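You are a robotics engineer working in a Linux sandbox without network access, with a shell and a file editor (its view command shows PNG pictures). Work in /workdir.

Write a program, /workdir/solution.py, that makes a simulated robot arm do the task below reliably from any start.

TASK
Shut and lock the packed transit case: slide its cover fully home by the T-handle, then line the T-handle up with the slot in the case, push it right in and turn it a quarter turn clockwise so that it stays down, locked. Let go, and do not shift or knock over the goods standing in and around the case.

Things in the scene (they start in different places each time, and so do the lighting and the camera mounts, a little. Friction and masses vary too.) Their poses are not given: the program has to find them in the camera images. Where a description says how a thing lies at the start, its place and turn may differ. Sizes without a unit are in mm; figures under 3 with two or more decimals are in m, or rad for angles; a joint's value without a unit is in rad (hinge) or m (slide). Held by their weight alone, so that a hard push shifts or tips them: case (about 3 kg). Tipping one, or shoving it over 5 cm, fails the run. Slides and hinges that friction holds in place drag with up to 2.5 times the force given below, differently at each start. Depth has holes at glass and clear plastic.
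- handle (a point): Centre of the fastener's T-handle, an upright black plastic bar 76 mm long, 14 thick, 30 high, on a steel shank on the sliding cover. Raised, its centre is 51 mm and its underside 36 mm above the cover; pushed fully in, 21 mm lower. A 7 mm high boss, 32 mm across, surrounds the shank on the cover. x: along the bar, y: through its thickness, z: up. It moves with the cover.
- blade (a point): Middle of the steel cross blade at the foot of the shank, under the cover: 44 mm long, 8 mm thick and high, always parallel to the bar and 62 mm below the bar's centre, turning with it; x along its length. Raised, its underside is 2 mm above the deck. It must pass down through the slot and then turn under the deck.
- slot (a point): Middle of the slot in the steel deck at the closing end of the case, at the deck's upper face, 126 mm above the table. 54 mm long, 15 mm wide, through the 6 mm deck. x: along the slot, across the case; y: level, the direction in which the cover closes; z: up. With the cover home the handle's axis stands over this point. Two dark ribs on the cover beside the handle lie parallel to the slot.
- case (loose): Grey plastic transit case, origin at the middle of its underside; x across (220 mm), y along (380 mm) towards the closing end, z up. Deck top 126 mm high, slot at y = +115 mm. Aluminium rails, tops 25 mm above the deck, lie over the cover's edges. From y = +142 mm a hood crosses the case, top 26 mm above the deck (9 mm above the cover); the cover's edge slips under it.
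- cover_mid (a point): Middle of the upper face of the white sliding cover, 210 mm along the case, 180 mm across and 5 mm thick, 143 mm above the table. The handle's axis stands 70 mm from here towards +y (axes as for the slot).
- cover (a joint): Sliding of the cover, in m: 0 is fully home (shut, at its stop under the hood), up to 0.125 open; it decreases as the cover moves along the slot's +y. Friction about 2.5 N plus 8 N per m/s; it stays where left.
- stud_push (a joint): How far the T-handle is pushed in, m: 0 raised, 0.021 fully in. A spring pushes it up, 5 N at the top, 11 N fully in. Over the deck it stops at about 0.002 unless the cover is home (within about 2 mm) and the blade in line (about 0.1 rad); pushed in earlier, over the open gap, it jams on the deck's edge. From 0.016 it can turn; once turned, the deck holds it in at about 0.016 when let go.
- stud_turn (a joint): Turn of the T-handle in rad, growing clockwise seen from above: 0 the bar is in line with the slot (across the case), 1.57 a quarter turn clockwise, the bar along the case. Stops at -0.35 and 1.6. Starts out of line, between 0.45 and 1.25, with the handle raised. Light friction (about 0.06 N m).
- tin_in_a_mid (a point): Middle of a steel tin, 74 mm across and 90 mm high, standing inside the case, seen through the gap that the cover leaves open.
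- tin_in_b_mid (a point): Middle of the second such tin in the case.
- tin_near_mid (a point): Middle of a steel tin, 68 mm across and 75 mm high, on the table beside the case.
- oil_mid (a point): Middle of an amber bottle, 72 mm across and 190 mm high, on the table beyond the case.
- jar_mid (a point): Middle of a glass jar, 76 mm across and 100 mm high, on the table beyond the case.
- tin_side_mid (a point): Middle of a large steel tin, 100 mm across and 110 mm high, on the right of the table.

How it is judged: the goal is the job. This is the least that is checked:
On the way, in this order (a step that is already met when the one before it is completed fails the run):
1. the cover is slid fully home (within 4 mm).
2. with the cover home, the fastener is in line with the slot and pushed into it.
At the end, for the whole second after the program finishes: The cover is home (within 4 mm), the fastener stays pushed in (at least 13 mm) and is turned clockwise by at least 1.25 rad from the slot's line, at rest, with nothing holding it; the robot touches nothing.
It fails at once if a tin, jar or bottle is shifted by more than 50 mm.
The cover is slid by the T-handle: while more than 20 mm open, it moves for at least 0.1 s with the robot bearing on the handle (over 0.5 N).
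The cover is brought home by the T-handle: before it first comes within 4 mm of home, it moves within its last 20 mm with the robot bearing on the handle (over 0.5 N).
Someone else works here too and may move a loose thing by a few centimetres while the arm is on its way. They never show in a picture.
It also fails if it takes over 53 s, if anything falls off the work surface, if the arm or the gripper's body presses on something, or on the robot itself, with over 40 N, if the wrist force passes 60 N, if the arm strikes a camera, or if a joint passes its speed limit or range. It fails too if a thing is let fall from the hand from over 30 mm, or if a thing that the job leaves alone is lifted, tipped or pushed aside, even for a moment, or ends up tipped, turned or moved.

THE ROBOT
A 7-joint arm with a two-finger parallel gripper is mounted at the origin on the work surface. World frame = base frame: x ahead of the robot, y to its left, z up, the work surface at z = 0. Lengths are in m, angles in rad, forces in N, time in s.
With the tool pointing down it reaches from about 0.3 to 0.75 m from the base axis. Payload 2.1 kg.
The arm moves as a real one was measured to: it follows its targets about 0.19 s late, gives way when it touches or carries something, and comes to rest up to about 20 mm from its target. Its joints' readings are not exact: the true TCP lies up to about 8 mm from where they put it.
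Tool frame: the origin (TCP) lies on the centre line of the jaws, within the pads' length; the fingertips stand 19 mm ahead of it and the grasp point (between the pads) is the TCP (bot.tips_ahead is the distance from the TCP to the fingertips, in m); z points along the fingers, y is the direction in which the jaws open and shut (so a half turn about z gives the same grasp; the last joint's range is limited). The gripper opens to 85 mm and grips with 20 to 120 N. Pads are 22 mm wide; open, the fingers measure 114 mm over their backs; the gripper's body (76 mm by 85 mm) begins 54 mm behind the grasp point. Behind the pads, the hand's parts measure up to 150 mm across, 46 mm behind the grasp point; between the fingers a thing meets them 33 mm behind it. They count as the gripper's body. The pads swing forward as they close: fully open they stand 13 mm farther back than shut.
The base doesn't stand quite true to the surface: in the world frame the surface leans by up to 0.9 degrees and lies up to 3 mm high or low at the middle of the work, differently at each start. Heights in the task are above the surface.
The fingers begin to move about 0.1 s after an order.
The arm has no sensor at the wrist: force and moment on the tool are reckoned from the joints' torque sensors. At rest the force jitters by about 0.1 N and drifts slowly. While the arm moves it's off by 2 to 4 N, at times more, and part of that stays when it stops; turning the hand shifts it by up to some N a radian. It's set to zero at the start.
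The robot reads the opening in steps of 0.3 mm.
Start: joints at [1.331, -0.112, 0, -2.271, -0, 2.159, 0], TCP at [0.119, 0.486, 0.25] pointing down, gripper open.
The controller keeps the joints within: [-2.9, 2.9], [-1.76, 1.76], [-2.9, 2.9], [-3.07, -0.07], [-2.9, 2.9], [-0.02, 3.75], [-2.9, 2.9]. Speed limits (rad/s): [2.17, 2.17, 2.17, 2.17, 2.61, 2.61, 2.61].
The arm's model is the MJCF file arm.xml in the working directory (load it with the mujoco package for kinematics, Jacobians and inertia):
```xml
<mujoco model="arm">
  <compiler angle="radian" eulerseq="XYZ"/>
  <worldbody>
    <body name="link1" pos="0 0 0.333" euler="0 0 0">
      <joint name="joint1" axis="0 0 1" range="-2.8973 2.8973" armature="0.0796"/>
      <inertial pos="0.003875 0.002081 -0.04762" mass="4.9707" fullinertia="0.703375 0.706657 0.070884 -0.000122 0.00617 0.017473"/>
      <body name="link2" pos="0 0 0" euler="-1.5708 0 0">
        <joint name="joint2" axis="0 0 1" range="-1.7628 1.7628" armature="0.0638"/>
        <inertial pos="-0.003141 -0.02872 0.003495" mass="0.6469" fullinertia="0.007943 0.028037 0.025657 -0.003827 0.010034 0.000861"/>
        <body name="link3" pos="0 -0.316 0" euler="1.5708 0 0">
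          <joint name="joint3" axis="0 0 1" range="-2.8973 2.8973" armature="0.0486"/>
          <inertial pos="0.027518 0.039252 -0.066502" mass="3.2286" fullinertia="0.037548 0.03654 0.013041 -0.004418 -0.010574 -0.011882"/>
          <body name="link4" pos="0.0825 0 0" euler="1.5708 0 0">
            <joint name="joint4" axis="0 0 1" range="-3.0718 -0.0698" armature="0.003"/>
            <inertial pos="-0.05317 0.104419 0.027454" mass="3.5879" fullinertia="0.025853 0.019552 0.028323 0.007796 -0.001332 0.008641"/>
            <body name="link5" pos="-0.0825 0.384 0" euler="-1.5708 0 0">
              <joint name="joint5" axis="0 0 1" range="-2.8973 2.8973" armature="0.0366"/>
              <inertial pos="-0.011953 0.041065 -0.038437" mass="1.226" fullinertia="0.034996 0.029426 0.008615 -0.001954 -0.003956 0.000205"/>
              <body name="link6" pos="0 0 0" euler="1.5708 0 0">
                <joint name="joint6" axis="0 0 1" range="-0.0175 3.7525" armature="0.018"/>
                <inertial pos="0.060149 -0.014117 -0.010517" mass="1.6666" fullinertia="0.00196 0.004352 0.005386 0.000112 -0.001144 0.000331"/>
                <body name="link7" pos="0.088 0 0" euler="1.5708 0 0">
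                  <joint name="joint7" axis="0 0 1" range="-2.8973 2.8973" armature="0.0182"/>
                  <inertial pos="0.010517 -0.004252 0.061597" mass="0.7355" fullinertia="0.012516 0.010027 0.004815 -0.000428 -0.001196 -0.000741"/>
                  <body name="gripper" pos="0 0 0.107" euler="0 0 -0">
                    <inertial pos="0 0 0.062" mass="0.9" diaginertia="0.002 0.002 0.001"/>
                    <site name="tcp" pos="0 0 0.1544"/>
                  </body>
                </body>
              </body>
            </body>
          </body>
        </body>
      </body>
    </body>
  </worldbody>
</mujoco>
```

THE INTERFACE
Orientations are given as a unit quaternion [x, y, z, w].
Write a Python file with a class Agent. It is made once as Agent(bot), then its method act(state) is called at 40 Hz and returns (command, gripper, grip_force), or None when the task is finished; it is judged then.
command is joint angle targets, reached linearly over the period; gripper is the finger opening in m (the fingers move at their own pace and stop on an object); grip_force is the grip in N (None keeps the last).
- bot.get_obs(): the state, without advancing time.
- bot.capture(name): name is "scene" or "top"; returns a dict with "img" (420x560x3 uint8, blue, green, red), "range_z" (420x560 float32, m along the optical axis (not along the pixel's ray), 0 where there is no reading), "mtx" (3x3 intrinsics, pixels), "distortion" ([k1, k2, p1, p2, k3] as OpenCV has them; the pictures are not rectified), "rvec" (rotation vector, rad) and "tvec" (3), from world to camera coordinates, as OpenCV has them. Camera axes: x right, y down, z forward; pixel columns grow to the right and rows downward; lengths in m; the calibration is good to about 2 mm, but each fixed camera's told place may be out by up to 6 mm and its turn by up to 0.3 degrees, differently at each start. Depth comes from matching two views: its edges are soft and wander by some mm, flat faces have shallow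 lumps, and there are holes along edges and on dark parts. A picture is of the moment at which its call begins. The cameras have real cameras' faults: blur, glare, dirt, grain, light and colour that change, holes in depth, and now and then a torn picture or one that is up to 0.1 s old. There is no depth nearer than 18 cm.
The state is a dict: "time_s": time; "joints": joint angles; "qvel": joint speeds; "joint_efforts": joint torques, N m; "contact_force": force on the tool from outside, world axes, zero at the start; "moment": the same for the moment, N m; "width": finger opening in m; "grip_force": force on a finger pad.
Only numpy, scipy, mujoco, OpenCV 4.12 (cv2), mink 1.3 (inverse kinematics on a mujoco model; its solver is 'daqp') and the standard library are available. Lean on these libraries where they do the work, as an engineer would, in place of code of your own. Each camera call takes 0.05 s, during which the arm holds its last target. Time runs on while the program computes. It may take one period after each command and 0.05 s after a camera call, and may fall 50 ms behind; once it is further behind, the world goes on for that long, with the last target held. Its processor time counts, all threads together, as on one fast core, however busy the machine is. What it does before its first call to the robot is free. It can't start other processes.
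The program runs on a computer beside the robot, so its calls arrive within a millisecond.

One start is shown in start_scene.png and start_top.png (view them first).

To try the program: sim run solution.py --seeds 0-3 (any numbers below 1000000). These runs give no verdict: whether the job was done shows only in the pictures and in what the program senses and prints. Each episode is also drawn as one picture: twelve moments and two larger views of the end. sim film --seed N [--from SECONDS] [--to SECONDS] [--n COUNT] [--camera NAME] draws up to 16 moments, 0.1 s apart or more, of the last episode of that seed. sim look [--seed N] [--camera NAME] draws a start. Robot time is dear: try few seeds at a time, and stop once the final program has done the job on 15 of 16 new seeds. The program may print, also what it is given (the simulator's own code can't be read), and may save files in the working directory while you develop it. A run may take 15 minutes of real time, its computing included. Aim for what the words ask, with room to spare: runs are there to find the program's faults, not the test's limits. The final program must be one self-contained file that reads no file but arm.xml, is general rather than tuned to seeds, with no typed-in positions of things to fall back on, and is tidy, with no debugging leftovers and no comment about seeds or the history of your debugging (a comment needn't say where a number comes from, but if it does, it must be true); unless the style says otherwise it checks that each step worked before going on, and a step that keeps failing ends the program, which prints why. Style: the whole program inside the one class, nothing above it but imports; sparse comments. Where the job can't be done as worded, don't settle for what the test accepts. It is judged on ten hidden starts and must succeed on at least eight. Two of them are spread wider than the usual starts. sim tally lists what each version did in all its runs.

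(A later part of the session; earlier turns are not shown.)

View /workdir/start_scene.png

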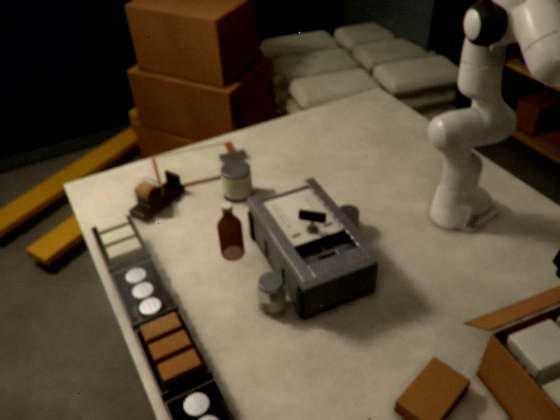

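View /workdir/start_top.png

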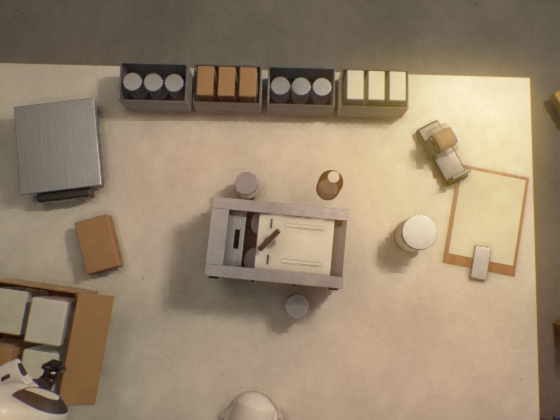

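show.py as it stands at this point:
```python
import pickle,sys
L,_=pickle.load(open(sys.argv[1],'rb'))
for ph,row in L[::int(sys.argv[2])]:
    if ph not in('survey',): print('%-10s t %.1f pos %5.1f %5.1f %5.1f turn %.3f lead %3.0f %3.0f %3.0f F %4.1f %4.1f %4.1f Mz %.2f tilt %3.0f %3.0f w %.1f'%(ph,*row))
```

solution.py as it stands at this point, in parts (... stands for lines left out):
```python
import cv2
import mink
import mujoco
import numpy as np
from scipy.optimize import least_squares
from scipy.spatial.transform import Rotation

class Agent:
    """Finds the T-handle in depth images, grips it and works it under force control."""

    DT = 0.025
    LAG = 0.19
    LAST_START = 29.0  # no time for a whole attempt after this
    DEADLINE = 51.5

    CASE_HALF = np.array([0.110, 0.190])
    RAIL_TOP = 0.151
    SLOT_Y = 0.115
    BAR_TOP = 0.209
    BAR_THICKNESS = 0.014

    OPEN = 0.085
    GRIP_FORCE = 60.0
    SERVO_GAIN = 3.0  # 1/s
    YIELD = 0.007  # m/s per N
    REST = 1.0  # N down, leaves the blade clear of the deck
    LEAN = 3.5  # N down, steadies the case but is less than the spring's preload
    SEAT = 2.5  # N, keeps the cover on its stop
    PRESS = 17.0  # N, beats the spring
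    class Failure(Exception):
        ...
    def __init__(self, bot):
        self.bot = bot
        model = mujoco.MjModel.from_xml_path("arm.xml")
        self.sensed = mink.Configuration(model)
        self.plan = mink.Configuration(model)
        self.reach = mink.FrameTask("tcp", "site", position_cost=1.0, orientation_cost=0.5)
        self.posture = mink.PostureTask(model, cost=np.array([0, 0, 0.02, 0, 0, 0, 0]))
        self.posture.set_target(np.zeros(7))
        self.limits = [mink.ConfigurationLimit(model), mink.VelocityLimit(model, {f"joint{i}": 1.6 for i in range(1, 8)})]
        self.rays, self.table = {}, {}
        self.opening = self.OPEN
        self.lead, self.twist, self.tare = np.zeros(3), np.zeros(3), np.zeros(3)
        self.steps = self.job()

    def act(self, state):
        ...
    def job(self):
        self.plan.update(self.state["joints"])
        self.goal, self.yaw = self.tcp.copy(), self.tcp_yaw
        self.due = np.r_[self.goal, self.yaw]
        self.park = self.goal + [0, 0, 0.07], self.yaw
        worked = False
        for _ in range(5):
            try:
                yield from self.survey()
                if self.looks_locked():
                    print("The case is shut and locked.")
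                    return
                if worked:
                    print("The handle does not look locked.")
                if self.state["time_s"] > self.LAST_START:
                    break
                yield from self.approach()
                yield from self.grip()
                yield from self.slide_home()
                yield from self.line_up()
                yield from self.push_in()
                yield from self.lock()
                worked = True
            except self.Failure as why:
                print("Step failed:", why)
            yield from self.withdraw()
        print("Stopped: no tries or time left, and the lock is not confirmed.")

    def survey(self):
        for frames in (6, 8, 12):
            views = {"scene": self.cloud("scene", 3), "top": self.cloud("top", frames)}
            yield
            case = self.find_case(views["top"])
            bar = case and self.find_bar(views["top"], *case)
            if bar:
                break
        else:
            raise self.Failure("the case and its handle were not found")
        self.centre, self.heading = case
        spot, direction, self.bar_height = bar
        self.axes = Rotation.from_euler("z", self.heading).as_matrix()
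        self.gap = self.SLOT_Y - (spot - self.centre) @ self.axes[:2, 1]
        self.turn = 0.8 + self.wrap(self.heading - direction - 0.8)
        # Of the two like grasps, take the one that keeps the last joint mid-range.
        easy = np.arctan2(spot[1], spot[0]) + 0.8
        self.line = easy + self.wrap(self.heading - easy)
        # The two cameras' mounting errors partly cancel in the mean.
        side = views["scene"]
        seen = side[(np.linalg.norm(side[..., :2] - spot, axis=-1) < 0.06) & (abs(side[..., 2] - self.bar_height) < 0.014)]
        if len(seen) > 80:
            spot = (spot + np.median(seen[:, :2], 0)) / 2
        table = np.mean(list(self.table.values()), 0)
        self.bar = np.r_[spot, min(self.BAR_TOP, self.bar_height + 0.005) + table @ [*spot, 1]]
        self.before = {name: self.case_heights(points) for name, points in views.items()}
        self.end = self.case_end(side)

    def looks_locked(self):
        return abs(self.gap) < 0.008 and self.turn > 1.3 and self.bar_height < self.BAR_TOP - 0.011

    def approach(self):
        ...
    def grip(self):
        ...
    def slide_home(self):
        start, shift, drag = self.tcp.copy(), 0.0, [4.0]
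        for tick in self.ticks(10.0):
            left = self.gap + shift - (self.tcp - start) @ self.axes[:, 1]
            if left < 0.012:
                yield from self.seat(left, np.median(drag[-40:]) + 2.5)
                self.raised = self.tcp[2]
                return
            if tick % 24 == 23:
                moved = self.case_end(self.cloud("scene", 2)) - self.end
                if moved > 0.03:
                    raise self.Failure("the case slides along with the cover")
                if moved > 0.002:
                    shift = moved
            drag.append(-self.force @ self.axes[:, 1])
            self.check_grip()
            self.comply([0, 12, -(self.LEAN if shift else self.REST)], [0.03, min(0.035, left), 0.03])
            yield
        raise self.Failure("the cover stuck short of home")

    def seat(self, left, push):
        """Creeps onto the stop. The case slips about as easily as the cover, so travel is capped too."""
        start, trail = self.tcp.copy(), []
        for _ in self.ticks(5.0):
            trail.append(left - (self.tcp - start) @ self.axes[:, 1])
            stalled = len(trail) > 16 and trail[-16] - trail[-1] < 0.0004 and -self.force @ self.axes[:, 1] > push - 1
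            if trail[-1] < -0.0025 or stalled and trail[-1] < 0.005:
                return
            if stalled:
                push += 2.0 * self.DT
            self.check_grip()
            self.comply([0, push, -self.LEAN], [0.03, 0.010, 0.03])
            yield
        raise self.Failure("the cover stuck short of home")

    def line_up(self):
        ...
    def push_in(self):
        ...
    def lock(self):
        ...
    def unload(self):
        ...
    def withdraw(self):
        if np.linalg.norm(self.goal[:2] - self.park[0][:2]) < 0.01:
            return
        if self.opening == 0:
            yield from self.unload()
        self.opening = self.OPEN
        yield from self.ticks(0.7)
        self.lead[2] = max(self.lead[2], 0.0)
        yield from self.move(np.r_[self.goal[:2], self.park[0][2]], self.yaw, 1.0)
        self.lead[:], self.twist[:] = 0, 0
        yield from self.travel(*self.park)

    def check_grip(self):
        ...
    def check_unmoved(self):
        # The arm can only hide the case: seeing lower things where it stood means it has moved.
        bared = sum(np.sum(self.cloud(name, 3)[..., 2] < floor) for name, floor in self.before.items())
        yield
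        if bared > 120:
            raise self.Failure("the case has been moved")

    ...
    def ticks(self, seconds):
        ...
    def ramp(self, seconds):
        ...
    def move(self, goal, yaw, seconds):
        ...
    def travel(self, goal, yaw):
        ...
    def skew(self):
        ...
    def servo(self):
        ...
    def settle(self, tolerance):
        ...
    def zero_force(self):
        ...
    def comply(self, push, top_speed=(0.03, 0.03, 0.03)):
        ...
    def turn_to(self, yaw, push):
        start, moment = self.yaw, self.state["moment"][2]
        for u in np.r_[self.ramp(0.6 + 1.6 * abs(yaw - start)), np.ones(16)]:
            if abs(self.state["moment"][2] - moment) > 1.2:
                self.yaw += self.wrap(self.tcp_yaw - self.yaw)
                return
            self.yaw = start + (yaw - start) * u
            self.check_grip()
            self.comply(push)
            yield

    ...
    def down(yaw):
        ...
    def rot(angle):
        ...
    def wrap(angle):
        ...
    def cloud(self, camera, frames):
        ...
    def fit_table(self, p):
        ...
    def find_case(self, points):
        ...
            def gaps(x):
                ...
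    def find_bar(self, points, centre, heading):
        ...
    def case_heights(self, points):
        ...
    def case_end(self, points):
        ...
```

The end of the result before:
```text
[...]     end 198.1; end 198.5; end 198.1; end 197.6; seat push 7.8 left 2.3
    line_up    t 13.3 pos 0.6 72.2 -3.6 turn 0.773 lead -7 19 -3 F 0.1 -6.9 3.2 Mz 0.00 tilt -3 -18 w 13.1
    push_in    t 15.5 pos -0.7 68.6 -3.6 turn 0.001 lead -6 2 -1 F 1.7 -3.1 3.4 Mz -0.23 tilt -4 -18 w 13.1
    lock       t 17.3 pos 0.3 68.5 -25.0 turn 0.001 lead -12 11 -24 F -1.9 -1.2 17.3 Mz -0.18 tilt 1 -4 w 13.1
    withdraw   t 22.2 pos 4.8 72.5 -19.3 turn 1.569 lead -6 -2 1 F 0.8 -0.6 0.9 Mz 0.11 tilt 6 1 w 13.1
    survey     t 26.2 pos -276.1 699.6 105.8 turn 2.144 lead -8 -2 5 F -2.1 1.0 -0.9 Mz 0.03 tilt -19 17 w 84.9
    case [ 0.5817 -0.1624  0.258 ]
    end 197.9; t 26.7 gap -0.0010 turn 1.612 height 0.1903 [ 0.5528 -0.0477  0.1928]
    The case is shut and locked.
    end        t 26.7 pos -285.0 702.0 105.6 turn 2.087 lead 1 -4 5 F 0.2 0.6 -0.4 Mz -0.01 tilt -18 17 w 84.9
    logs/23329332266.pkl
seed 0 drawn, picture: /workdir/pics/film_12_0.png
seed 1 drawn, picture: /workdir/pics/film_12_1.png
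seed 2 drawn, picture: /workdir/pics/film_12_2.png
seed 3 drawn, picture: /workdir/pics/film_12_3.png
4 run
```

```bash
cd /workdir; python show.py logs/23340398745.pkl 8 | grep -E "^(grip|slide|line|push|lock)"; sim film --seed 2 --from 13 --to 26 --n 12
```

View /workdir/pics/film_12_0.png

```text
grip       t 7.1 pos   2.2  -0.2  -1.8 turn 1.004 lead  -5   2   9 F -0.8  0.1 -1.0 Mz -0.02 tilt   0  -5 w 84.9
grip       t 7.3 pos   2.3  -0.2  -1.8 turn 1.004 lead  -5   2   9 F -0.1 -0.0  0.3 Mz -0.03 tilt   0  -5 w 84.9
grip       t 7.5 pos   2.3  -0.2  -1.8 turn 1.004 lead  -5   2   9 F -0.3  0.1  0.0 Mz -0.04 tilt   0  -5 w 65.6
grip       t 7.7 pos   2.2  -0.2  -1.8 turn 1.004 lead  -6   2   9 F -0.2  0.0 -0.1 Mz -0.04 tilt   0  -5 w 55.7
grip       t 7.9 pos   2.2  -0.2  -1.8 turn 1.004 lead  -6   2   9 F -0.3  0.0 -0.1 Mz -0.03 tilt   0  -5 w 49.8
grip       t 8.1 pos   2.2  -0.2  -1.8 turn 1.004 lead  -6   2   9 F -0.3  0.1  0.1 Mz -0.04 tilt   0  -5 w 43.5
grip       t 8.3 pos   2.0  -0.2  -1.8 turn 1.004 lead  -6   2   9 F -0.3 -0.0 -0.0 Mz -0.04 tilt   0  -5 w 37.6
grip       t 8.5 pos   1.6  -0.2  -1.8 turn 1.004 lead  -6   2   9 F  0.1  0.0 -0.0 Mz -0.03 tilt   0  -4 w 31.7
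grip       t 8.7 pos   1.3  -0.2  -1.8 turn 1.004 lead  -6   2   9 F -0.0 -0.2 -0.2 Mz -0.01 tilt   0  -4 w 25.8
grip       t 8.9 pos   1.2  -0.2  -1.7 turn 1.004 lead  -6   2   9 F  0.2 -0.3 -0.3 Mz -0.00 tilt   0  -4 w 19.6
grip       t 9.1 pos   0.1  -0.7  -1.6 turn 1.005 lead  -6   1   8 F  0.4  0.2 -0.9 Mz -0.03 tilt   0  -3 w 13.7
grip       t 9.3 pos   0.2  -0.7  -1.5 turn 1.005 lead  -6   0   6 F  0.1 -0.3  0.1 Mz 0.03 tilt   1  -4 w 13.1
grip       t 9.5 pos   0.2  -0.7  -1.5 turn 1.003 lead  -6   0   5 F -0.4 -0.4  1.1 Mz -0.01 tilt   1  -4 w 13.1
slide_home t 9.7 pos   0.1  -0.7  -1.5 turn 1.002 lead  -7   7   5 F -0.4 -0.5  1.2 Mz -0.04 tilt   1  -5 w 13.1
slide_home t 9.9 pos   0.0  -0.4  -1.6 turn 1.002 lead  -7  14   6 F -0.1 -3.2  0.8 Mz -0.04 tilt   1  -6 w 13.1
slide_home t 10.1 pos   0.0  -0.1  -1.6 turn 1.001 lead  -7  20   5 F -0.1 -6.4  0.8 Mz -0.05 tilt   1  -6 w 13.1
slide_home t 10.4 pos  -0.0   2.8  -1.6 turn 0.997 lead  -7  24   5 F -0.2 -7.4  0.7 Mz -0.07 tilt   1  -6 w 13.1
slide_home t 10.6 pos  -0.1   8.4  -1.5 turn 0.988 lead  -7  25   4 F -0.4 -7.7  0.6 Mz -0.05 tilt   1  -6 w 13.1
slide_home t 10.8 pos  -0.2  14.8  -1.5 turn 0.980 lead  -7  25   4 F  0.7 -6.8  1.1 Mz -0.06 tilt   1  -7 w 13.1
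slide_home t 11.1 pos  -0.2  22.5  -1.4 turn 0.984 lead  -5  24   4 F  1.0 -7.7  1.1 Mz 0.08 tilt   1  -8 w 13.1
slide_home t 11.3 pos  -0.3  27.4  -1.3 turn 0.990 lead  -4  25   4 F  0.5 -6.8  2.2 Mz 0.08 tilt   1  -8 w 13.1
slide_home t 11.5 pos  -0.3  34.0  -1.2 turn 0.996 lead  -4  25   5 F  0.7 -7.9  1.1 Mz 0.14 tilt   1  -9 w 13.1
slide_home t 11.8 pos  -0.3  41.7  -1.1 turn 1.000 lead  -2  24   3 F  2.1 -7.2 -0.4 Mz 0.13 tilt   1 -11 w 13.1
slide_home t 12.0 pos  -0.4  46.6  -1.1 turn 1.001 lead   1  26   1 F  2.3 -7.1  0.3 Mz 0.11 tilt   2 -12 w 13.1
slide_home t 12.2 pos  -0.5  53.3  -1.1 turn 1.001 lead   5  26  -0 F  1.9 -6.6  0.3 Mz 0.08 tilt   2 -13 w 13.1
slide_home t 12.5 pos  -0.4  61.0  -0.9 turn 1.000 lead   6  25   1 F -0.1 -7.2  1.9 Mz 0.10 tilt   2 -14 w 13.1
slide_home t 12.7 pos  -0.4  66.4  -0.9 turn 1.001 lead   5  26   2 F -1.1 -7.9  2.0 Mz 0.12 tilt   2 -14 w 13.1
slide_home t 12.9 pos  -0.5  73.1  -0.8 turn 1.000 lead   4  25   2 F -1.0 -7.3  1.5 Mz 0.07 tilt   2 -15 w 13.1
slide_home t 13.2 pos  -0.6  79.8  -0.7 turn 1.000 lead   4  22   2 F -0.3 -7.3  1.2 Mz 0.08 tilt   3 -16 w 13.1
slide_home t 13.4 pos  -0.6  82.9  -0.6 turn 1.000 lead   3  23   2 F -0.0 -7.5  1.2 Mz 0.10 tilt   3 -16 w 13.1
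slide_home t 13.6 pos  -0.7  86.6  -0.6 turn 1.000 lead   3  22   2 F -0.6 -7.2  1.0 Mz 0.06 tilt   3 -17 w 13.1
slide_home t 13.9 pos  -0.7  90.1  -0.6 turn 1.000 lead   4  21  -2 F  0.5 -6.7  1.4 Mz 0.07 tilt   3 -17 w 13.1
slide_home t 14.1 pos  -0.6  91.6  -0.7 turn 1.000 lead   4  21  -3 F -0.6 -6.7  2.9 Mz 0.06 tilt   3 -17 w 13.1
slide_home t 14.3 pos  -0.7  93.7  -0.7 turn 1.000 lead   3  21  -4 F -0.1 -6.6  2.8 Mz 0.06 tilt   3 -17 w 13.1
slide_home t 14.5 pos  -0.7  95.8  -1.0 turn 1.000 lead   3  21  -3 F -0.2 -6.4  3.4 Mz 0.05 tilt   3 -17 w 13.1
slide_home t 14.7 pos  -0.7  97.8  -1.3 turn 1.000 lead   3  21  -3 F -0.2 -6.1  3.7 Mz 0.03 tilt   3 -17 w 13.1
slide_home t 14.9 pos  -0.7  99.9  -1.2 turn 1.000 lead   2  21  -3 F -0.6 -6.3  3.6 Mz 0.04 tilt   3 -18 w 13.1
slide_home t 15.1 pos  -0.7 100.2  -1.3 turn 1.001 lead   2  22  -3 F -0.5 -7.6  3.6 Mz 0.02 tilt   3 -17 w 13.1
slide_home t 15.3 pos  -0.7 100.3  -1.3 turn 1.001 lead   1  24  -3 F -0.5 -8.4  3.5 Mz 0.03 tilt   3 -17 w 13.1
line_up    t 15.5 pos  -0.7 100.4  -1.3 turn 1.002 lead   0  22  -2 F -0.3 -9.2  3.9 Mz 0.00 tilt   3 -17 w 13.1
line_up    t 15.7 pos  -0.7 100.3  -1.3 turn 1.002 lead  -0  16  -2 F -0.1 -8.0  3.9 Mz -0.00 tilt   3 -17 w 13.1
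line_up    t 15.9 pos  -0.8 100.0  -1.3 turn 0.984 lead  -1  11  -1 F -0.7 -5.7  4.2 Mz -0.23 tilt   2 -17 w 13.1
line_up    t 16.1 pos  -1.3  99.4  -1.5 turn 0.898 lead  -2   7   1 F -1.8 -5.2  5.2 Mz -0.20 tilt   2 -15 w 13.1
line_up    t 16.3 pos  -2.1  98.5  -1.8 turn 0.770 lead  -3   5   3 F -0.9 -5.3  3.9 Mz -0.07 tilt   1 -11 w 13.1
line_up    t 16.5 pos  -2.8  97.3  -1.9 turn 0.627 lead  -4   4   3 F -1.4 -3.7  4.2 Mz -0.10 tilt   0  -8 w 13.1
line_up    t 16.7 pos  -3.5  96.1  -1.0 turn 0.483 lead  -7   3   3 F -2.5 -3.9  3.5 Mz -0.14 tilt   0  -6 w 13.1
line_up    t 16.9 pos  -4.1  94.8  -0.6 turn 0.345 lead -10   2   2 F -1.2 -4.0  2.7 Mz -0.16 tilt   0  -5 w 13.1
line_up    t 17.1 pos  -4.6  93.5  -0.6 turn 0.219 lead  -9   1  -0 F  0.8 -3.1  2.1 Mz -0.12 tilt  -0  -4 w 13.1
line_up    t 17.3 pos  -4.7  92.5  -0.7 turn 0.116 lead  -9   2  -1 F  0.2 -2.9  3.0 Mz -0.15 tilt  -0  -4 w 13.1
line_up    t 17.5 pos  -4.8  91.8  -0.7 turn 0.043 lead  -9   2  -2 F  0.6 -3.1  2.3 Mz -0.15 tilt  -0  -3 w 13.1
line_up    t 17.7 pos  -4.8  91.4  -0.7 turn 0.007 lead  -8   2  -3 F  0.9 -2.9  3.1 Mz -0.13 tilt  -0  -3 w 13.1
line_up    t 17.9 pos  -4.8  91.4  -0.7 turn 0.002 lead  -7   2  -3 F  0.6 -2.6  3.3 Mz -0.15 tilt  -0  -3 w 13.1
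push_in    t 18.1 pos  -4.8  91.4  -0.7 turn 0.002 lead  -6   2  -6 F  0.6 -2.4  3.3 Mz -0.14 tilt  -0  -3 w 13.1
push_in    t 18.3 pos  -4.9  91.3  -1.2 turn 0.002 lead  -5   2 -12 F  1.5 -1.9  4.0 Mz -0.14 tilt  -0  -4 w 13.1
push_in    t 18.5 pos  -5.0  91.3  -3.3 turn 0.002 lead  -3   4 -16 F  0.6 -1.2  4.9 Mz -0.19 tilt   0  -6 w 13.1
push_in    t 18.7 pos  -4.9  91.4  -7.2 turn 0.002 lead  -3   6 -18 F  0.4 -2.0  6.2 Mz -0.13 tilt   0  -5 w 13.1
push_in    t 18.9 pos  -4.8  91.5 -11.5 turn 0.002 lead  -3   7 -19 F -0.3 -1.5  7.5 Mz -0.16 tilt  -0  -4 w 13.1
push_in    t 19.1 pos  -4.9  91.6 -15.4 turn 0.001 lead  -4   8 -21 F -0.9 -2.2  8.2 Mz -0.20 tilt  -0  -5 w 13.1
push_in    t 19.3 pos  -5.0  91.7 -19.2 turn 0.001 lead  -5   9 -24 F -0.6 -2.3  9.6 Mz -0.20 tilt   0  -7 w 13.1
push_in    t 19.5 pos  -5.0  91.8 -22.1 turn 0.001 lead  -6   8 -26 F -1.9 -2.8 14.1 Mz -0.14 tilt   1 -10 w 13.1
push_in    t 19.7 pos  -5.1  91.7 -22.3 turn 0.001 lead  -9   8 -28 F -2.6 -2.9 16.9 Mz -0.16 tilt   1 -10 w 13.1
lock       t 19.9 pos  -5.2  91.7 -22.3 turn 0.001 lead -12   4 -27 F -1.9 -2.7 17.5 Mz -0.17 tilt   1 -12 w 13.1
lock       t 20.1 pos  -5.6  91.6 -22.3 turn 0.001 lead -13   1 -28 F -0.3 -1.9 16.3 Mz -0.17 tilt   2 -17 w 13.1
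lock       t 20.3 pos  -5.7  91.6 -22.4 turn 0.026 lead -13  -0 -29 F -0.3 -0.3 16.5 Mz 0.01 tilt   3 -21 w 13.1
lock       t 20.5 pos  -5.7  92.2 -22.4 turn 0.115 lead -13  -1 -29 F  1.1  0.7 16.6 Mz 0.11 tilt   6 -21 w 13.1
lock       t 20.7 pos  -5.6  93.3 -22.3 turn 0.238 lead -11  -1 -31 F  1.8  1.5 15.1 Mz 0.08 tilt   8 -22 w 13.1
lock       t 20.9 pos  -5.3  94.5 -22.3 turn 0.376 lead  -9  -0 -34 F  2.1  0.9 15.8 Mz 0.08 tilt   9 -23 w 13.1
lock       t 21.1 pos  -4.8  95.8 -22.4 turn 0.521 lead  -6   2 -34 F  2.6  3.1 16.4 Mz 0.03 tilt  10 -25 w 13.1
lock       t 21.3 pos  -3.8  97.0 -22.3 turn 0.673 lead  -7   2 -32 F -1.2  1.1 18.6 Mz 0.05 tilt  11 -26 w 13.1
lock       t 21.5 pos  -2.8  98.2 -22.3 turn 0.828 lead  -8   2 -31 F  0.8  0.7 17.9 Mz 0.11 tilt  11 -27 w 13.1
lock       t 21.7 pos  -1.5  99.1 -22.2 turn 0.982 lead  -8   2 -31 F  1.1  0.7 17.7 Mz 0.11 tilt  11 -23 w 13.1
lock       t 21.9 pos  -0.0  99.9 -22.2 turn 1.128 lead  -9   2 -31 F  1.0 -0.5 16.4 Mz 0.21 tilt  10 -18 w 13.1
lock       t 22.1 pos   1.3 100.3 -22.2 turn 1.261 lead  -8   1 -32 F  1.4  0.2 16.3 Mz 0.20 tilt  10 -15 w 13.1
lock       t 22.3 pos   2.5 100.6 -22.2 turn 1.375 lead  -9   3 -31 F  0.4  1.6 18.1 Mz 0.06 tilt   9 -13 w 13.1
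lock       t 22.5 pos   3.4 100.8 -22.2 turn 1.467 lead -10   3 -31 F -0.1 -1.3 16.5 Mz 0.23 tilt   9 -13 w 13.1
lock       t 22.7 pos   4.0 101.0 -22.2 turn 1.530 lead -10   0 -32 F  0.1 -1.7 16.4 Mz 0.22 tilt   9 -13 w 13.1
lock       t 22.9 pos   4.3 100.9 -22.2 turn 1.562 lead -10  -2 -31 F  0.4 -0.8 17.2 Mz 0.16 tilt   9 -13 w 13.1
lock       t 23.1 pos   4.4 100.9 -22.2 turn 1.567 lead -10  -2 -31 F  0.1 -0.3 17.4 Mz 0.16 tilt   9 -13 w 13.1
lock       t 23.3 pos   4.4 100.9 -22.2 turn 1.567 lead -10  -2 -28 F  0.0 -0.2 17.2 Mz 0.16 tilt   9 -13 w 13.1
lock       t 23.5 pos   4.4 100.9 -22.1 turn 1.567 lead  -9  -3 -22 F  0.7 -0.1 14.4 Mz 0.17 tilt   9 -12 w 13.1
lock       t 23.7 pos   4.6 100.9 -22.0 turn 1.567 lead  -8  -2 -16 F  1.0  0.3 11.4 Mz 0.16 tilt   9  -9 w 13.1
lock       t 23.9 pos   4.8 100.8 -20.8 turn 1.569 lead  -7  -3 -12 F  0.7 -0.2 11.3 Mz 0.17 tilt   8  -5 w 13.1
lock       t 24.1 pos   5.1 100.8 -17.5 turn 1.571 lead  -7  -2  -9 F  0.5  0.7 10.2 Mz 0.08 tilt   8  -0 w 13.1
lock       t 24.3 pos   5.2 100.8 -16.6 turn 1.571 lead  -5  -0  -4 F  1.9  1.0  5.7 Mz 0.09 tilt   7   2 w 13.1
lock       t 24.5 pos   5.5 100.8 -16.4 turn 1.572 lead  -3   0   1 F  1.5  0.0  2.5 Mz 0.11 tilt   6   8 w 13.1
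lock       t 24.7 pos   5.8 100.8 -16.4 turn 1.572 lead  -2  -0   3 F  0.8 -0.6  1.2 Mz 0.13 tilt   5  14 w 13.1
picture: /workdir/pics/part_0_2.png
```

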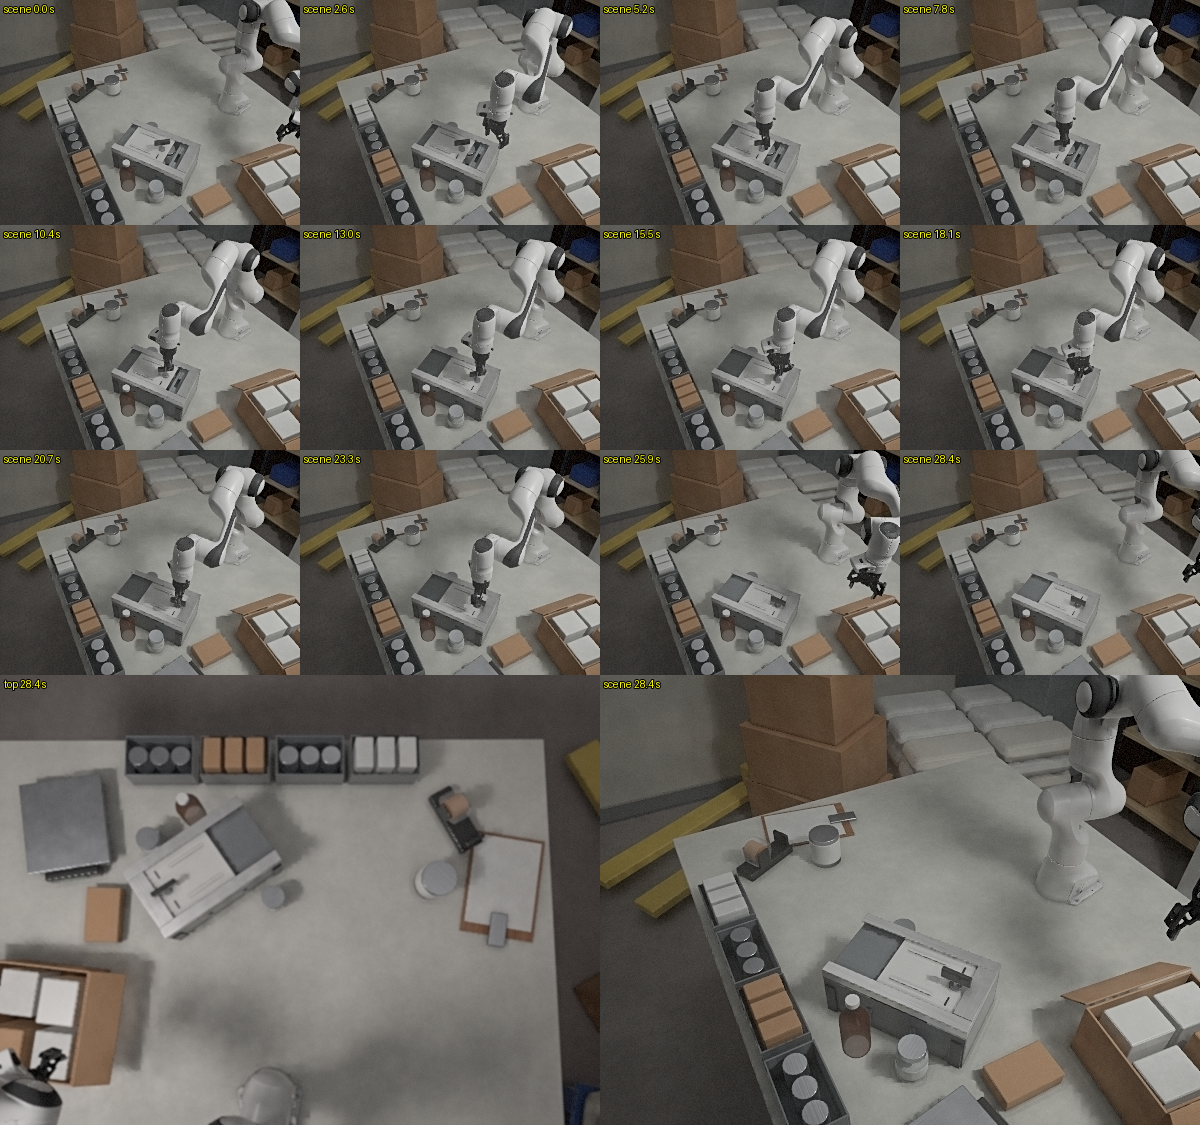

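```bash
cd /workdir; python - <<'E'
s=open('solution.py').read()
def rep(a,b):
    global s
    assert s.count(a)==1,a
    s=s.replace(a,b)
rep('''        self.axes = Rotation.from_euler("z", self.heading).as_matrix()
''','''        table = np.mean(list(self.table.values()), 0)
        self.axes = Rotation.from_euler("zxy", [self.heading, table[1], -table[0]]).as_matrix()
''')
rep('''        table = np.mean(list(self.table.values()), 0)
        self.bar =''','''        self.bar =''')
rep("abs(self.gap) < 0.008","abs(self.gap) < 0.012")
rep('''            left = self.gap + shift - (self.tcp - start) @ self.axes[:, 1]
''','''            _, slid, risen = (self.tcp - start) @ self.axes
            left = self.gap + shift - slid
''')
rep('''                if moved > 0.03:
                    raise self.Failure("the case slides along with the cover")
                if moved > 0.002:
                    shift = moved
''','''                if moved > 0.002:
                    self.shoved += moved - shift
                    shift = moved
                if self.shoved > self.MOST_SHOVE:
                    raise self.Failure("the case slides along with the cover")
''')
rep('''            self.comply([0, 12, -(self.LEAN if shift else self.REST)], [0.03, min(0.035, left), 0.03])
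''','''            # A slipping case is leaned on and pushed more slowly; the hand eases off if the handle sinks.
            weight, speed = (self.LEAN, 0.022) if shift else (self.REST, 0.035)
            weight -= np.interp(-risen, [0.0007, 0.002], [0, weight])
            self.comply([0, 12, -weight], [0.03, min(speed, left), 0.03])
''')
rep('''    DEADLINE = 51.5
''','''    DEADLINE = 51.5
    MOST_SHOVE = 0.03
''')
rep('''        self.opening = self.OPEN
        self.lead,''','''        self.opening, self.shoved = self.OPEN, 0.0
        self.lead,''')
rep('''if self.state["time_s"] > self.LAST_START:''','''if self.state["time_s"] > self.LAST_START or self.shoved > self.MOST_SHOVE:''')
rep("Stopped: no tries or time left, and the lock is not confirmed.","Stopped: the lock is not confirmed and another try is not possible.")
open('solution.py','w').write(s)
E
python mkdev.py; sed -e 's/left = self.gap + shift - slid/left = self.gap + shift - slid - 0.009/' -e 's/if shift else/if True else/' dev.py > fault.py; sim run fault.py --seeds 4; sim run dev.py --seeds 5-9
```

```text
seed 4: ran (31.1 s)
  peaks (forces smoothed over 0.04 s; joint_speed as a share of its limit): {'wrist_N': 18.15, 'joint_speed': 0.45}
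  printed:
    case [ 0.6087 -0.0892 -0.378 ]
    end 186.2; t 0.5 gap 0.1002 turn 0.668 height 0.2058 [ 0.6154 -0.0773  0.2116]
    approach   t 0.5 pos -669.6 339.3 31.7 turn 1.433 lead -0 -0 0 F 0.0 -0.0 0.1 Mz -0.00 tilt -5 -1 w 85.5
    bared 0
    bared 0
    grip       t 6.7 pos 1.0 0.1 -4.5 turn 0.672 lead -2 1 7 F -0.5 0.6 -0.2 Mz -0.29 tilt 0 1 w 84.9
    slide_home t 9.1 pos 1.7 0.7 -4.2 turn 0.672 lead -3 -1 8 F -1.6 -1.1 1.1 Mz -0.39 tilt 1 -2 w 13.1
    end 186.1; end 186.4; end 187.0; end 186.2; end 185.7; end 186.2; end 185.6; seat push 6.8 left -2.6
    line_up    t 15.9 pos 1.1 94.6 -3.9 turn 0.668 lead 1 18 2 F -0.2 -5.5 4.0 Mz -0.13 tilt 4 -11 w 13.1
    push_in    t 18.0 pos -0.6 90.9 -4.1 turn 0.001 lead -7 3 2 F -0.0 -2.2 3.6 Mz -0.38 tilt 1 -3 w 13.1
    lock       t 19.9 pos -1.0 92.8 -25.7 turn -0.002 lead -11 6 -26 F -2.8 -3.2 17.8 Mz -0.37 tilt 6 -13 w 13.1
    withdraw   t 24.8 pos 8.9 100.6 -19.8 turn 1.571 lead 1 -3 4 F 0.8 0.5 1.0 Mz -0.15 tilt -4 15 w 13.1
    survey     t 29.3 pos -667.9 345.8 96.8 turn 1.501 lead -2 -7 5 F -0.5 -4.0 -0.5 Mz 0.12 tilt -25 2 w 84.9
    case [ 0.6089 -0.0891 -0.3788]
    end 185.9; t 29.8 gap 0.0049 turn 1.631 height 0.1917 [0.6494 0.0131 0.1987]
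    The case is shut and locked.
    end        t 29.8 pos -673.5 341.9 96.4 turn 1.454 lead 3 -3 5 F -1.6 -4.1 -1.2 Mz 0.01 tilt -24 2 w 84.9
    logs/23500496819.pkl
seed 4 drawn, picture: /workdir/pics/film_13_4.png
1 run
seed 5: ran (28.17 s)
  peaks (forces smoothed over 0.04 s; joint_speed as a share of its limit): {'wrist_N': 18.17, 'joint_speed': 0.41}
  printed:
    case [ 0.5175  0.0867 -0.1557]
    end 185.9; t 0.5 gap 0.0708 turn 0.691 height 0.2065 [0.5252 0.1299 0.2117]
    approach   t 0.5 pos -456.9 288.4 30.8 turn 1.655 lead -0 -0 0 F 0.1 -0.1 0.1 Mz 0.02 tilt -5 0 w 85.5
    bared 0
    bared 0
    grip       t 6.1 pos -0.5 0.5 -3.5 turn 0.692 lead 1 -1 4 F 2.2 0.3 -0.8 Mz -0.95 tilt -1 0 w 84.9
    slide_home t 8.7 pos 0.9 2.1 -3.1 turn 0.695 lead -4 6 8 F -1.1 0.1 1.8 Mz -0.90 tilt 2 -6 w 13.1
    end 186.0; end 186.1; end 186.0; end 186.1; seat push 7.6 left 1.5
    line_up    t 12.8 pos 0.2 71.4 -2.9 turn 0.692 lead -4 21 1 F -0.2 -7.1 3.5 Mz -0.63 tilt 4 -16 w 13.1
    push_in    t 14.9 pos -0.8 68.1 -3.0 turn 0.002 lead -12 3 1 F -0.1 -2.3 3.3 Mz -0.36 tilt -0 -12 w 13.1
    lock       t 16.8 pos -1.0 68.1 -24.4 turn 0.001 lead -12 6 -25 F -1.0 -3.8 17.4 Mz -0.57 tilt 2 -17 w 13.1
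    withdraw   t 21.7 pos 4.9 72.4 -18.8 turn 1.570 lead -3 -2 5 F 1.0 0.4 0.8 Mz -0.82 tilt 4 10 w 13.1
    survey     t 26.4 pos -455.5 293.9 95.4 turn 1.718 lead -2 -5 5 F -2.9 3.4 1.4 Mz 0.14 tilt -23 15 w 84.9
    case [ 0.5175  0.0871 -0.1561]
    end 185.3; t 26.9 gap 0.0055 turn 1.675 height 0.1909 [0.5367 0.1941 0.1993]
    The case is shut and locked.
    end        t 26.9 pos -459.9 292.9 95.3 turn 1.678 lead 3 -4 5 F -3.2 3.7 0.9 Mz -0.01 tilt -23 15 w 84.9
    logs/23623052515.pkl
seed 6: ran (29.95 s)
  peaks (forces smoothed over 0.04 s; joint_speed as a share of its limit): {'wrist_N': 19.06, 'joint_speed': 0.44}
  printed:
    case [ 0.5127  0.0023 -0.0622]
    end 191.3; t 0.5 gap 0.1257 turn 0.969 height 0.2058 [ 0.5156 -0.0058  0.209 ]
    approach   t 0.5 pos -427.1 465.6 33.5 turn 1.748 lead 0 0 0 F 0.1 0.1 -0.0 Mz 0.01 tilt -5 1 w 85.5
    bared 0
    bared 0
    grip       t 6.3 pos 0.6 0.5 -4.4 turn 0.971 lead 2 -2 5 F 0.2 0.0 1.6 Mz 0.74 tilt -0 2 w 84.9
    slide_home t 8.8 pos 0.8 0.6 -4.3 turn 0.971 lead -1 1 8 F -0.7 0.3 1.3 Mz 0.81 tilt 0 1 w 13.1
    end 190.6; end 191.0; end 190.6; end 190.9; end 191.0; end 190.3; seat push 7.0 left 2.6
    line_up    t 14.6 pos 0.6 123.7 -4.4 turn 0.970 lead 1 14 -1 F -0.4 -6.4 3.6 Mz 1.01 tilt 2 -17 w 13.1
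    push_in    t 17.1 pos -0.7 120.2 -4.2 turn 0.002 lead -0 1 1 F 0.2 -2.6 2.8 Mz 0.48 tilt -2 -7 w 13.1
    lock       t 18.9 pos -0.8 120.4 -25.7 turn 0.001 lead -10 7 -23 F -2.6 -3.4 17.6 Mz 0.25 tilt -4 -4 w 13.1
    withdraw   t 23.7 pos 3.3 123.9 -20.1 turn 1.571 lead -8 -3 1 F 1.3 0.1 0.5 Mz 1.20 tilt -5 2 w 13.1
    survey     t 28.2 pos -421.8 469.0 98.2 turn 1.814 lead -6 -3 5 F -0.5 3.7 0.1 Mz -0.02 tilt -24 1 w 84.9
    case [ 0.5127  0.0009 -0.066 ]
    end 191.9; t 28.6 gap 0.0022 turn 1.625 height 0.1922 [0.5253 0.1166 0.1973]
    The case is shut and locked.
    end        t 28.6 pos -427.7 469.4 98.0 turn 1.768 lead -0 -4 5 F 0.1 4.8 -1.2 Mz 0.07 tilt -24 0 w 84.9
    logs/23636533978.pkl
seed 7: ran (29.75 s)
  peaks (forces smoothed over 0.04 s; joint_speed as a share of its limit): {'wrist_N': 18.64, 'joint_speed': 0.43}
  printed:
    case [ 0.5024 -0.0006 -0.072 ]
    end 194.3; t 0.5 gap 0.0876 turn 1.094 height 0.2062 [0.4989 0.0326 0.2118]
    approach   t 0.5 pos -411.5 424.6 32.9 turn 1.739 lead 0 -0 0 F -0.0 0.1 0.0 Mz 0.00 tilt -5 1 w 85.5
    bared 0
    bared 0
    grip       t 6.4 pos 0.4 0.4 -4.5 turn 1.097 lead 2 -3 6 F 0.1 1.1 0.7 Mz -0.12 tilt 1 2 w 84.9
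    slide_home t 9.2 pos 4.7 2.1 -3.6 turn 1.095 lead -2 -3 9 F -3.1 -0.3 1.3 Mz -0.29 tilt 2 -11 w 13.1
    end 194.1; end 193.9; end 194.7; end 194.1; end 194.7; seat push 10.1 left 3.2
    line_up    t 14.2 pos 3.8 86.4 -3.7 turn 1.095 lead 2 20 3 F -0.2 -9.5 3.3 Mz -0.17 tilt -7 -16 w 13.1
    push_in    t 16.9 pos 0.1 79.2 -3.7 turn 0.001 lead -4 -2 1 F 0.0 -2.4 3.3 Mz -0.16 tilt -11 -9 w 13.1
    lock       t 18.8 pos -0.4 79.2 -25.2 turn 0.000 lead -10 1 -22 F -2.3 -3.1 17.8 Mz -0.16 tilt -8 -18 w 13.1
    withdraw   t 23.5 pos 8.0 86.4 -19.8 turn 1.570 lead -3 -2 1 F 1.2 0.4 0.3 Mz 0.04 tilt -8 8 w 13.1
    survey     t 28.0 pos -404.9 428.7 97.3 turn 1.804 lead -6 -3 6 F 2.4 0.6 0.4 Mz -0.01 tilt -25 -1 w 84.9
    case [ 5.032e-01 -2.000e-04 -7.200e-02]
    end 193.3; t 28.4 gap 0.0043 turn 1.623 height 0.1918 [0.5052 0.1142 0.2007]
    The case is shut and locked.
    end        t 28.4 pos -410.7 429.1 97.3 turn 1.758 lead -0 -4 6 F 2.1 0.9 0.8 Mz 0.02 tilt -25 -2 w 84.9
    logs/23635859566.pkl
seed 8: ran (30.32 s)
  peaks (forces smoothed over 0.04 s; joint_speed as a share of its limit): {'wrist_N': 18.3, 'joint_speed': 0.41}
  printed:
    case [0.6063 0.1988 0.1389]
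    end 191.0; t 0.5 gap 0.1153 turn 0.745 height 0.2075 [0.6113 0.2017 0.2101]
    approach   t 0.5 pos -448.8 349.0 36.2 turn 1.949 lead 0 0 0 F 0.1 -0.0 0.0 Mz 0.01 tilt -5 2 w 85.5
    bared 0
    bared 0
    grip       t 6.5 pos 2.6 0.5 -1.3 turn 0.748 lead -6 -0 8 F -0.1 -0.9 0.4 Mz -0.22 tilt 1 -6 w 84.9
    slide_home t 9.1 pos 1.1 -0.9 -1.0 turn 0.748 lead -5 0 5 F 0.8 -0.2 0.3 Mz -0.16 tilt 1 -5 w 12.8
    end 190.5; end 190.5; end 191.0; end 190.8; end 190.3; end 190.8; seat push 7.2 left -0.9
    line_up    t 15.2 pos 0.4 115.3 -0.7 turn 0.746 lead 0 20 -2 F -0.3 -6.6 3.8 Mz -0.11 tilt 4 -13 w 12.8
    push_in    t 17.4 pos -0.0 114.1 -0.7 turn 0.001 lead -10 1 0 F -0.2 -2.5 3.6 Mz -0.39 tilt 4 -12 w 12.8
    lock       t 19.2 pos -0.1 114.2 -22.3 turn 0.001 lead -13 6 -26 F -3.5 -3.6 17.9 Mz -0.39 tilt 4 -14 w 12.8
    withdraw   t 24.1 pos 2.2 114.7 -16.6 turn 1.571 lead 0 0 3 F 0.6 -0.3 1.0 Mz 0.21 tilt 5 12 w 12.8
    survey     t 28.6 pos -445.6 354.8 101.4 turn 2.015 lead -4 -6 5 F -1.9 -3.5 -0.5 Mz -0.09 tilt -18 23 w 84.9
    case [0.6066 0.1987 0.137 ]
    end 190.9; t 29.0 gap 0.0024 turn 1.623 height 0.1911 [0.5934 0.3128 0.1969]
    The case is shut and locked.
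    end        t 29.0 pos -450.8 353.1 100.9 turn 1.973 lead 2 -4 5 F -1.6 -3.7 0.2 Mz -0.10 tilt -17 22 w 84.9
    logs/23638378374.pkl
seed 9: ran (29.42 s)
  peaks (forces smoothed over 0.04 s; joint_speed as a share of its limit): {'wrist_N': 18.22, 'joint_speed': 0.46}
  printed:
    case [ 0.5504 -0.1029  0.3118]
    end 196.9; t 0.5 gap 0.1088 turn 1.165 height 0.2077 [ 0.5438 -0.0933  0.2069]
    approach   t 0.5 pos -227.6 681.1 38.5 turn 2.122 lead -0 0 0 F -0.2 0.0 0.0 Mz -0.00 tilt -5 3 w 85.5
    bared 0
    bared 0
    grip       t 6.5 pos -0.3 -0.2 -3.5 turn 1.167 lead 0 -0 4 F 0.1 -0.9 -0.8 Mz 0.31 tilt -1 1 w 84.9
    slide_home t 9.1 pos -3.2 -2.7 -4.2 turn 1.174 lead -3 4 5 F 0.4 0.4 1.1 Mz 0.38 tilt -0 3 w 13.1
    end 196.6; end 196.9; end 197.6; end 197.4; end 196.6; seat push 7.1 left 1.4
    line_up    t 14.4 pos -2.8 104.7 -4.7 turn 1.166 lead -5 13 -1 F 0.3 -6.9 3.2 Mz 0.36 tilt -2 -9 w 13.1
    push_in    t 17.2 pos -6.9 98.5 -4.7 turn 0.001 lead 7 -4 -3 F 1.3 -3.0 4.3 Mz 0.15 tilt -3 -8 w 13.1
    lock       t 18.9 pos -6.8 98.7 -26.1 turn 0.001 lead -4 7 -20 F -2.2 -1.4 18.3 Mz 0.03 tilt -4 -12 w 13.1
    withdraw   t 23.8 pos 0.4 104.6 -20.4 turn 1.569 lead -1 1 3 F 1.0 -0.6 0.3 Mz 0.45 tilt 1 7 w 13.1
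    survey     t 27.6 pos -218.9 680.7 103.2 turn 2.206 lead -9 0 5 F 2.7 -0.4 0.4 Mz 0.08 tilt -21 11 w 84.9
    case [ 0.5505 -0.1028  0.3138]
    end 197.1; t 28.1 gap 0.0001 turn 1.557 height 0.1909 [0.5116 0.0088 0.1938]
    The case is shut and locked.
    end        t 28.1 pos -227.8 685.0 103.1 turn 2.142 lead -1 -4 5 F 2.8 -0.7 -0.4 Mz 0.01 tilt -21 11 w 84.9
    logs/23740194193.pkl
seed 5 drawn, picture: /workdir/pics/film_18_5.png
seed 6 drawn, picture: /workdir/pics/film_18_6.png
seed 7 drawn, picture: /workdir/pics/film_18_7.png
seed 8 drawn, picture: /workdir/pics/film_18_8.png
seed 9 drawn, picture: /workdir/pics/film_18_9.png
5 run
```

```bash
cd /workdir; python - <<'E'
s=open('solution.py').read()
def rep(a,b):
    global s
    assert s.count(a)==1,a
    s=s.replace(a,b)
rep('''            if abs(self.state["moment"][2] - moment) > 1.2:
''','''            # Stop if blocked; the torque reading drifts as the hand turns.
            if abs(self.state["moment"][2] - moment) > 1.3 + 0.8 * abs(self.yaw - start):
''')
rep("stalled and trail[-1] < 0.005","(stalled and trail[-1] < 0.007)")
open('solution.py','w').write(s)
E
cat > off4.py <<'E'
import pickle,numpy as np,glob,cv2
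from solution import Agent
for f in sorted(glob.glob('logs/*'))[::2]:
    _,ims=pickle.load(open(f,'rb'));I=[(c,p.astype(float)) for c,t,p in ims]
    a=Agent(None);a.centre,a.heading=a.find_case(I[1][1])
    fl={c:a.case_heights(p) for c,p in I[:2]}
    for k in(2,4):
        print(k,[sum(int(np.sum(p[...,2]<np.roll(fl[c],d,ax))) for c,p in I[4:6]) for ax in(0,1) for d in(k,-k)],end=' ')
    print()
E
python off4.py
python mkdev.py; sed -e 's/left = self.gap + shift - slid/left = self.gap + shift - slid - 0.014/' -e 's/if bared > 120/if bared > 120 or 5.5 < self.state["time_s"] < 9/' dev.py > fault.py; sim run fault.py --seeds 10; sim tally
```

```text
2 [267, 280, 124, 71] 4 [1289, 996, 616, 380] 
2 [83, 75, 139, 39] 4 [1568, 754, 1710, 468] 
2 [200, 124, 238, 138] 4 [940, 732, 919, 786] 
2 [182, 297, 193, 81] 4 [739, 1042, 754, 1184] 
2 [305, 229, 245, 100] 4 [1248, 1043, 936, 679] 
seed 10: ran (38.03 s)
  peaks (forces smoothed over 0.04 s; joint_speed as a share of its limit): {'wrist_N': 17.82, 'joint_speed': 0.45}
  printed:
    case [ 0.5906 -0.0567 -0.032 ]
    end 194.6; t 0.5 gap 0.0996 turn 0.529 height 0.2066 [ 0.5909 -0.0368  0.209 ]
    approach   t 0.5 pos -489.1 507.0 29.3 turn 1.779 lead -0 -0 0 F -0.0 0.1 -0.1 Mz 0.01 tilt -5 1 w 85.5
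    bared 0
    bared 0
    Step failed: the case has been moved
    withdraw   t 6.4 pos -0.0 -0.2 -3.5 turn 0.532 lead -0 1 4 F -1.1 0.2 0.1 Mz -0.12 tilt -1 1 w 84.9
    survey     t 10.3 pos -481.7 512.7 94.3 turn 1.841 lead -8 -5 5 F -2.7 -0.2 0.6 Mz 0.04 tilt -23 7 w 84.9
    case [ 0.5902 -0.0575 -0.0328]
    end 195.8; t 10.8 gap 0.0983 turn 0.515 height 0.2060 [ 0.5913 -0.0359  0.209 ]
    approach   t 10.8 pos -491.8 509.9 93.9 turn 1.798 lead 1 -4 5 F -2.2 -0.6 0.5 Mz -0.07 tilt -23 7 w 84.9
    bared 0
    bared 0
    grip       t 16.0 pos -0.0 -0.2 -3.5 turn 0.518 lead -0 -2 4 F -0.3 -0.0 -1.5 Mz -0.04 tilt -1 1 w 84.9
    slide_home t 18.8 pos -2.2 -5.5 -4.1 turn 0.527 lead -6 2 6 F -0.1 0.1 1.1 Mz -0.21 tilt -1 0 w 13.1
    end 195.4; end 195.2; end 195.5; end 195.3; seat push 6.3 left -2.6
    line_up    t 23.4 pos -2.5 81.4 -4.4 turn 0.516 lead 5 12 -1 F -0.1 -3.8 3.2 Mz 0.10 tilt 1 -9 w 13.1
    push_in    t 25.2 pos -3.6 83.0 -4.4 turn -0.004 lead -7 3 4 F 0.0 -2.5 3.5 Mz -0.20 tilt -1 -7 w 13.1
    lock       t 27.1 pos -4.0 83.3 -26.0 turn -0.005 lead -10 8 -23 F -3.2 -2.7 17.6 Mz -0.17 tilt -0 -14 w 13.1
    withdraw   t 32.0 pos 5.8 91.4 -20.3 turn 1.571 lead 0 -3 3 F 1.3 -0.2 0.7 Mz -0.13 tilt -2 10 w 13.1
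    survey     t 36.2 pos -484.5 511.1 94.2 turn 1.849 lead -6 -5 5 F -2.8 -1.1 0.6 Mz -0.18 tilt -24 6 w 84.9
    case [ 0.5904 -0.0576 -0.0348]
    end 195.3; t 36.7 gap 0.0041 turn 1.630 height 0.1904 [0.5949 0.0576 0.1962]
    The case is shut and locked.
    end        t 36.7 pos -491.8 510.0 93.9 turn 1.798 lead 1 -4 5 F -2.3 -1.6 1.8 Mz -0.28 tilt -23 6 w 84.9
    logs/23933386853.pkl
seed 10 drawn, picture: /workdir/pics/film_19_10.png
1 run
version 1, grab.py: 6 runs, on seeds 0-5; peak wrist force 0 N, highest fall 0 mm, largest shift of a thing to be left alone 0 mm
version 2, exp.py: 1 runs, on seeds 0; peak wrist force 4 N, highest fall 0 mm, largest shift of a thing to be left alone 0 mm
version 3, dev.py: 1 runs, on seeds 1; peak wrist force 18 N, highest fall 0 mm, largest shift of a thing to be left alone 25 mm
version 4, dev.py: 4 runs, on seeds 0-3; peak wrist force 20 N, highest fall 0 mm, largest shift of a thing to be left alone 0 mm
version 5, fault.py: 1 runs, on seeds 4; peak wrist force 18 N, highest fall 0 mm, largest shift of a thing to be left alone 0 mm
version 6, dev.py: 5 runs, on seeds 5-9; peak wrist force 19 N, highest fall 0 mm, largest shift of a thing to be left alone 0 mm
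version 7, fault.py: 1 runs, on seeds 10; peak wrist force 18 N, highest fall 0 mm, largest shift of a thing to be left alone 0 mm
The program as it stands hasn't run.
```

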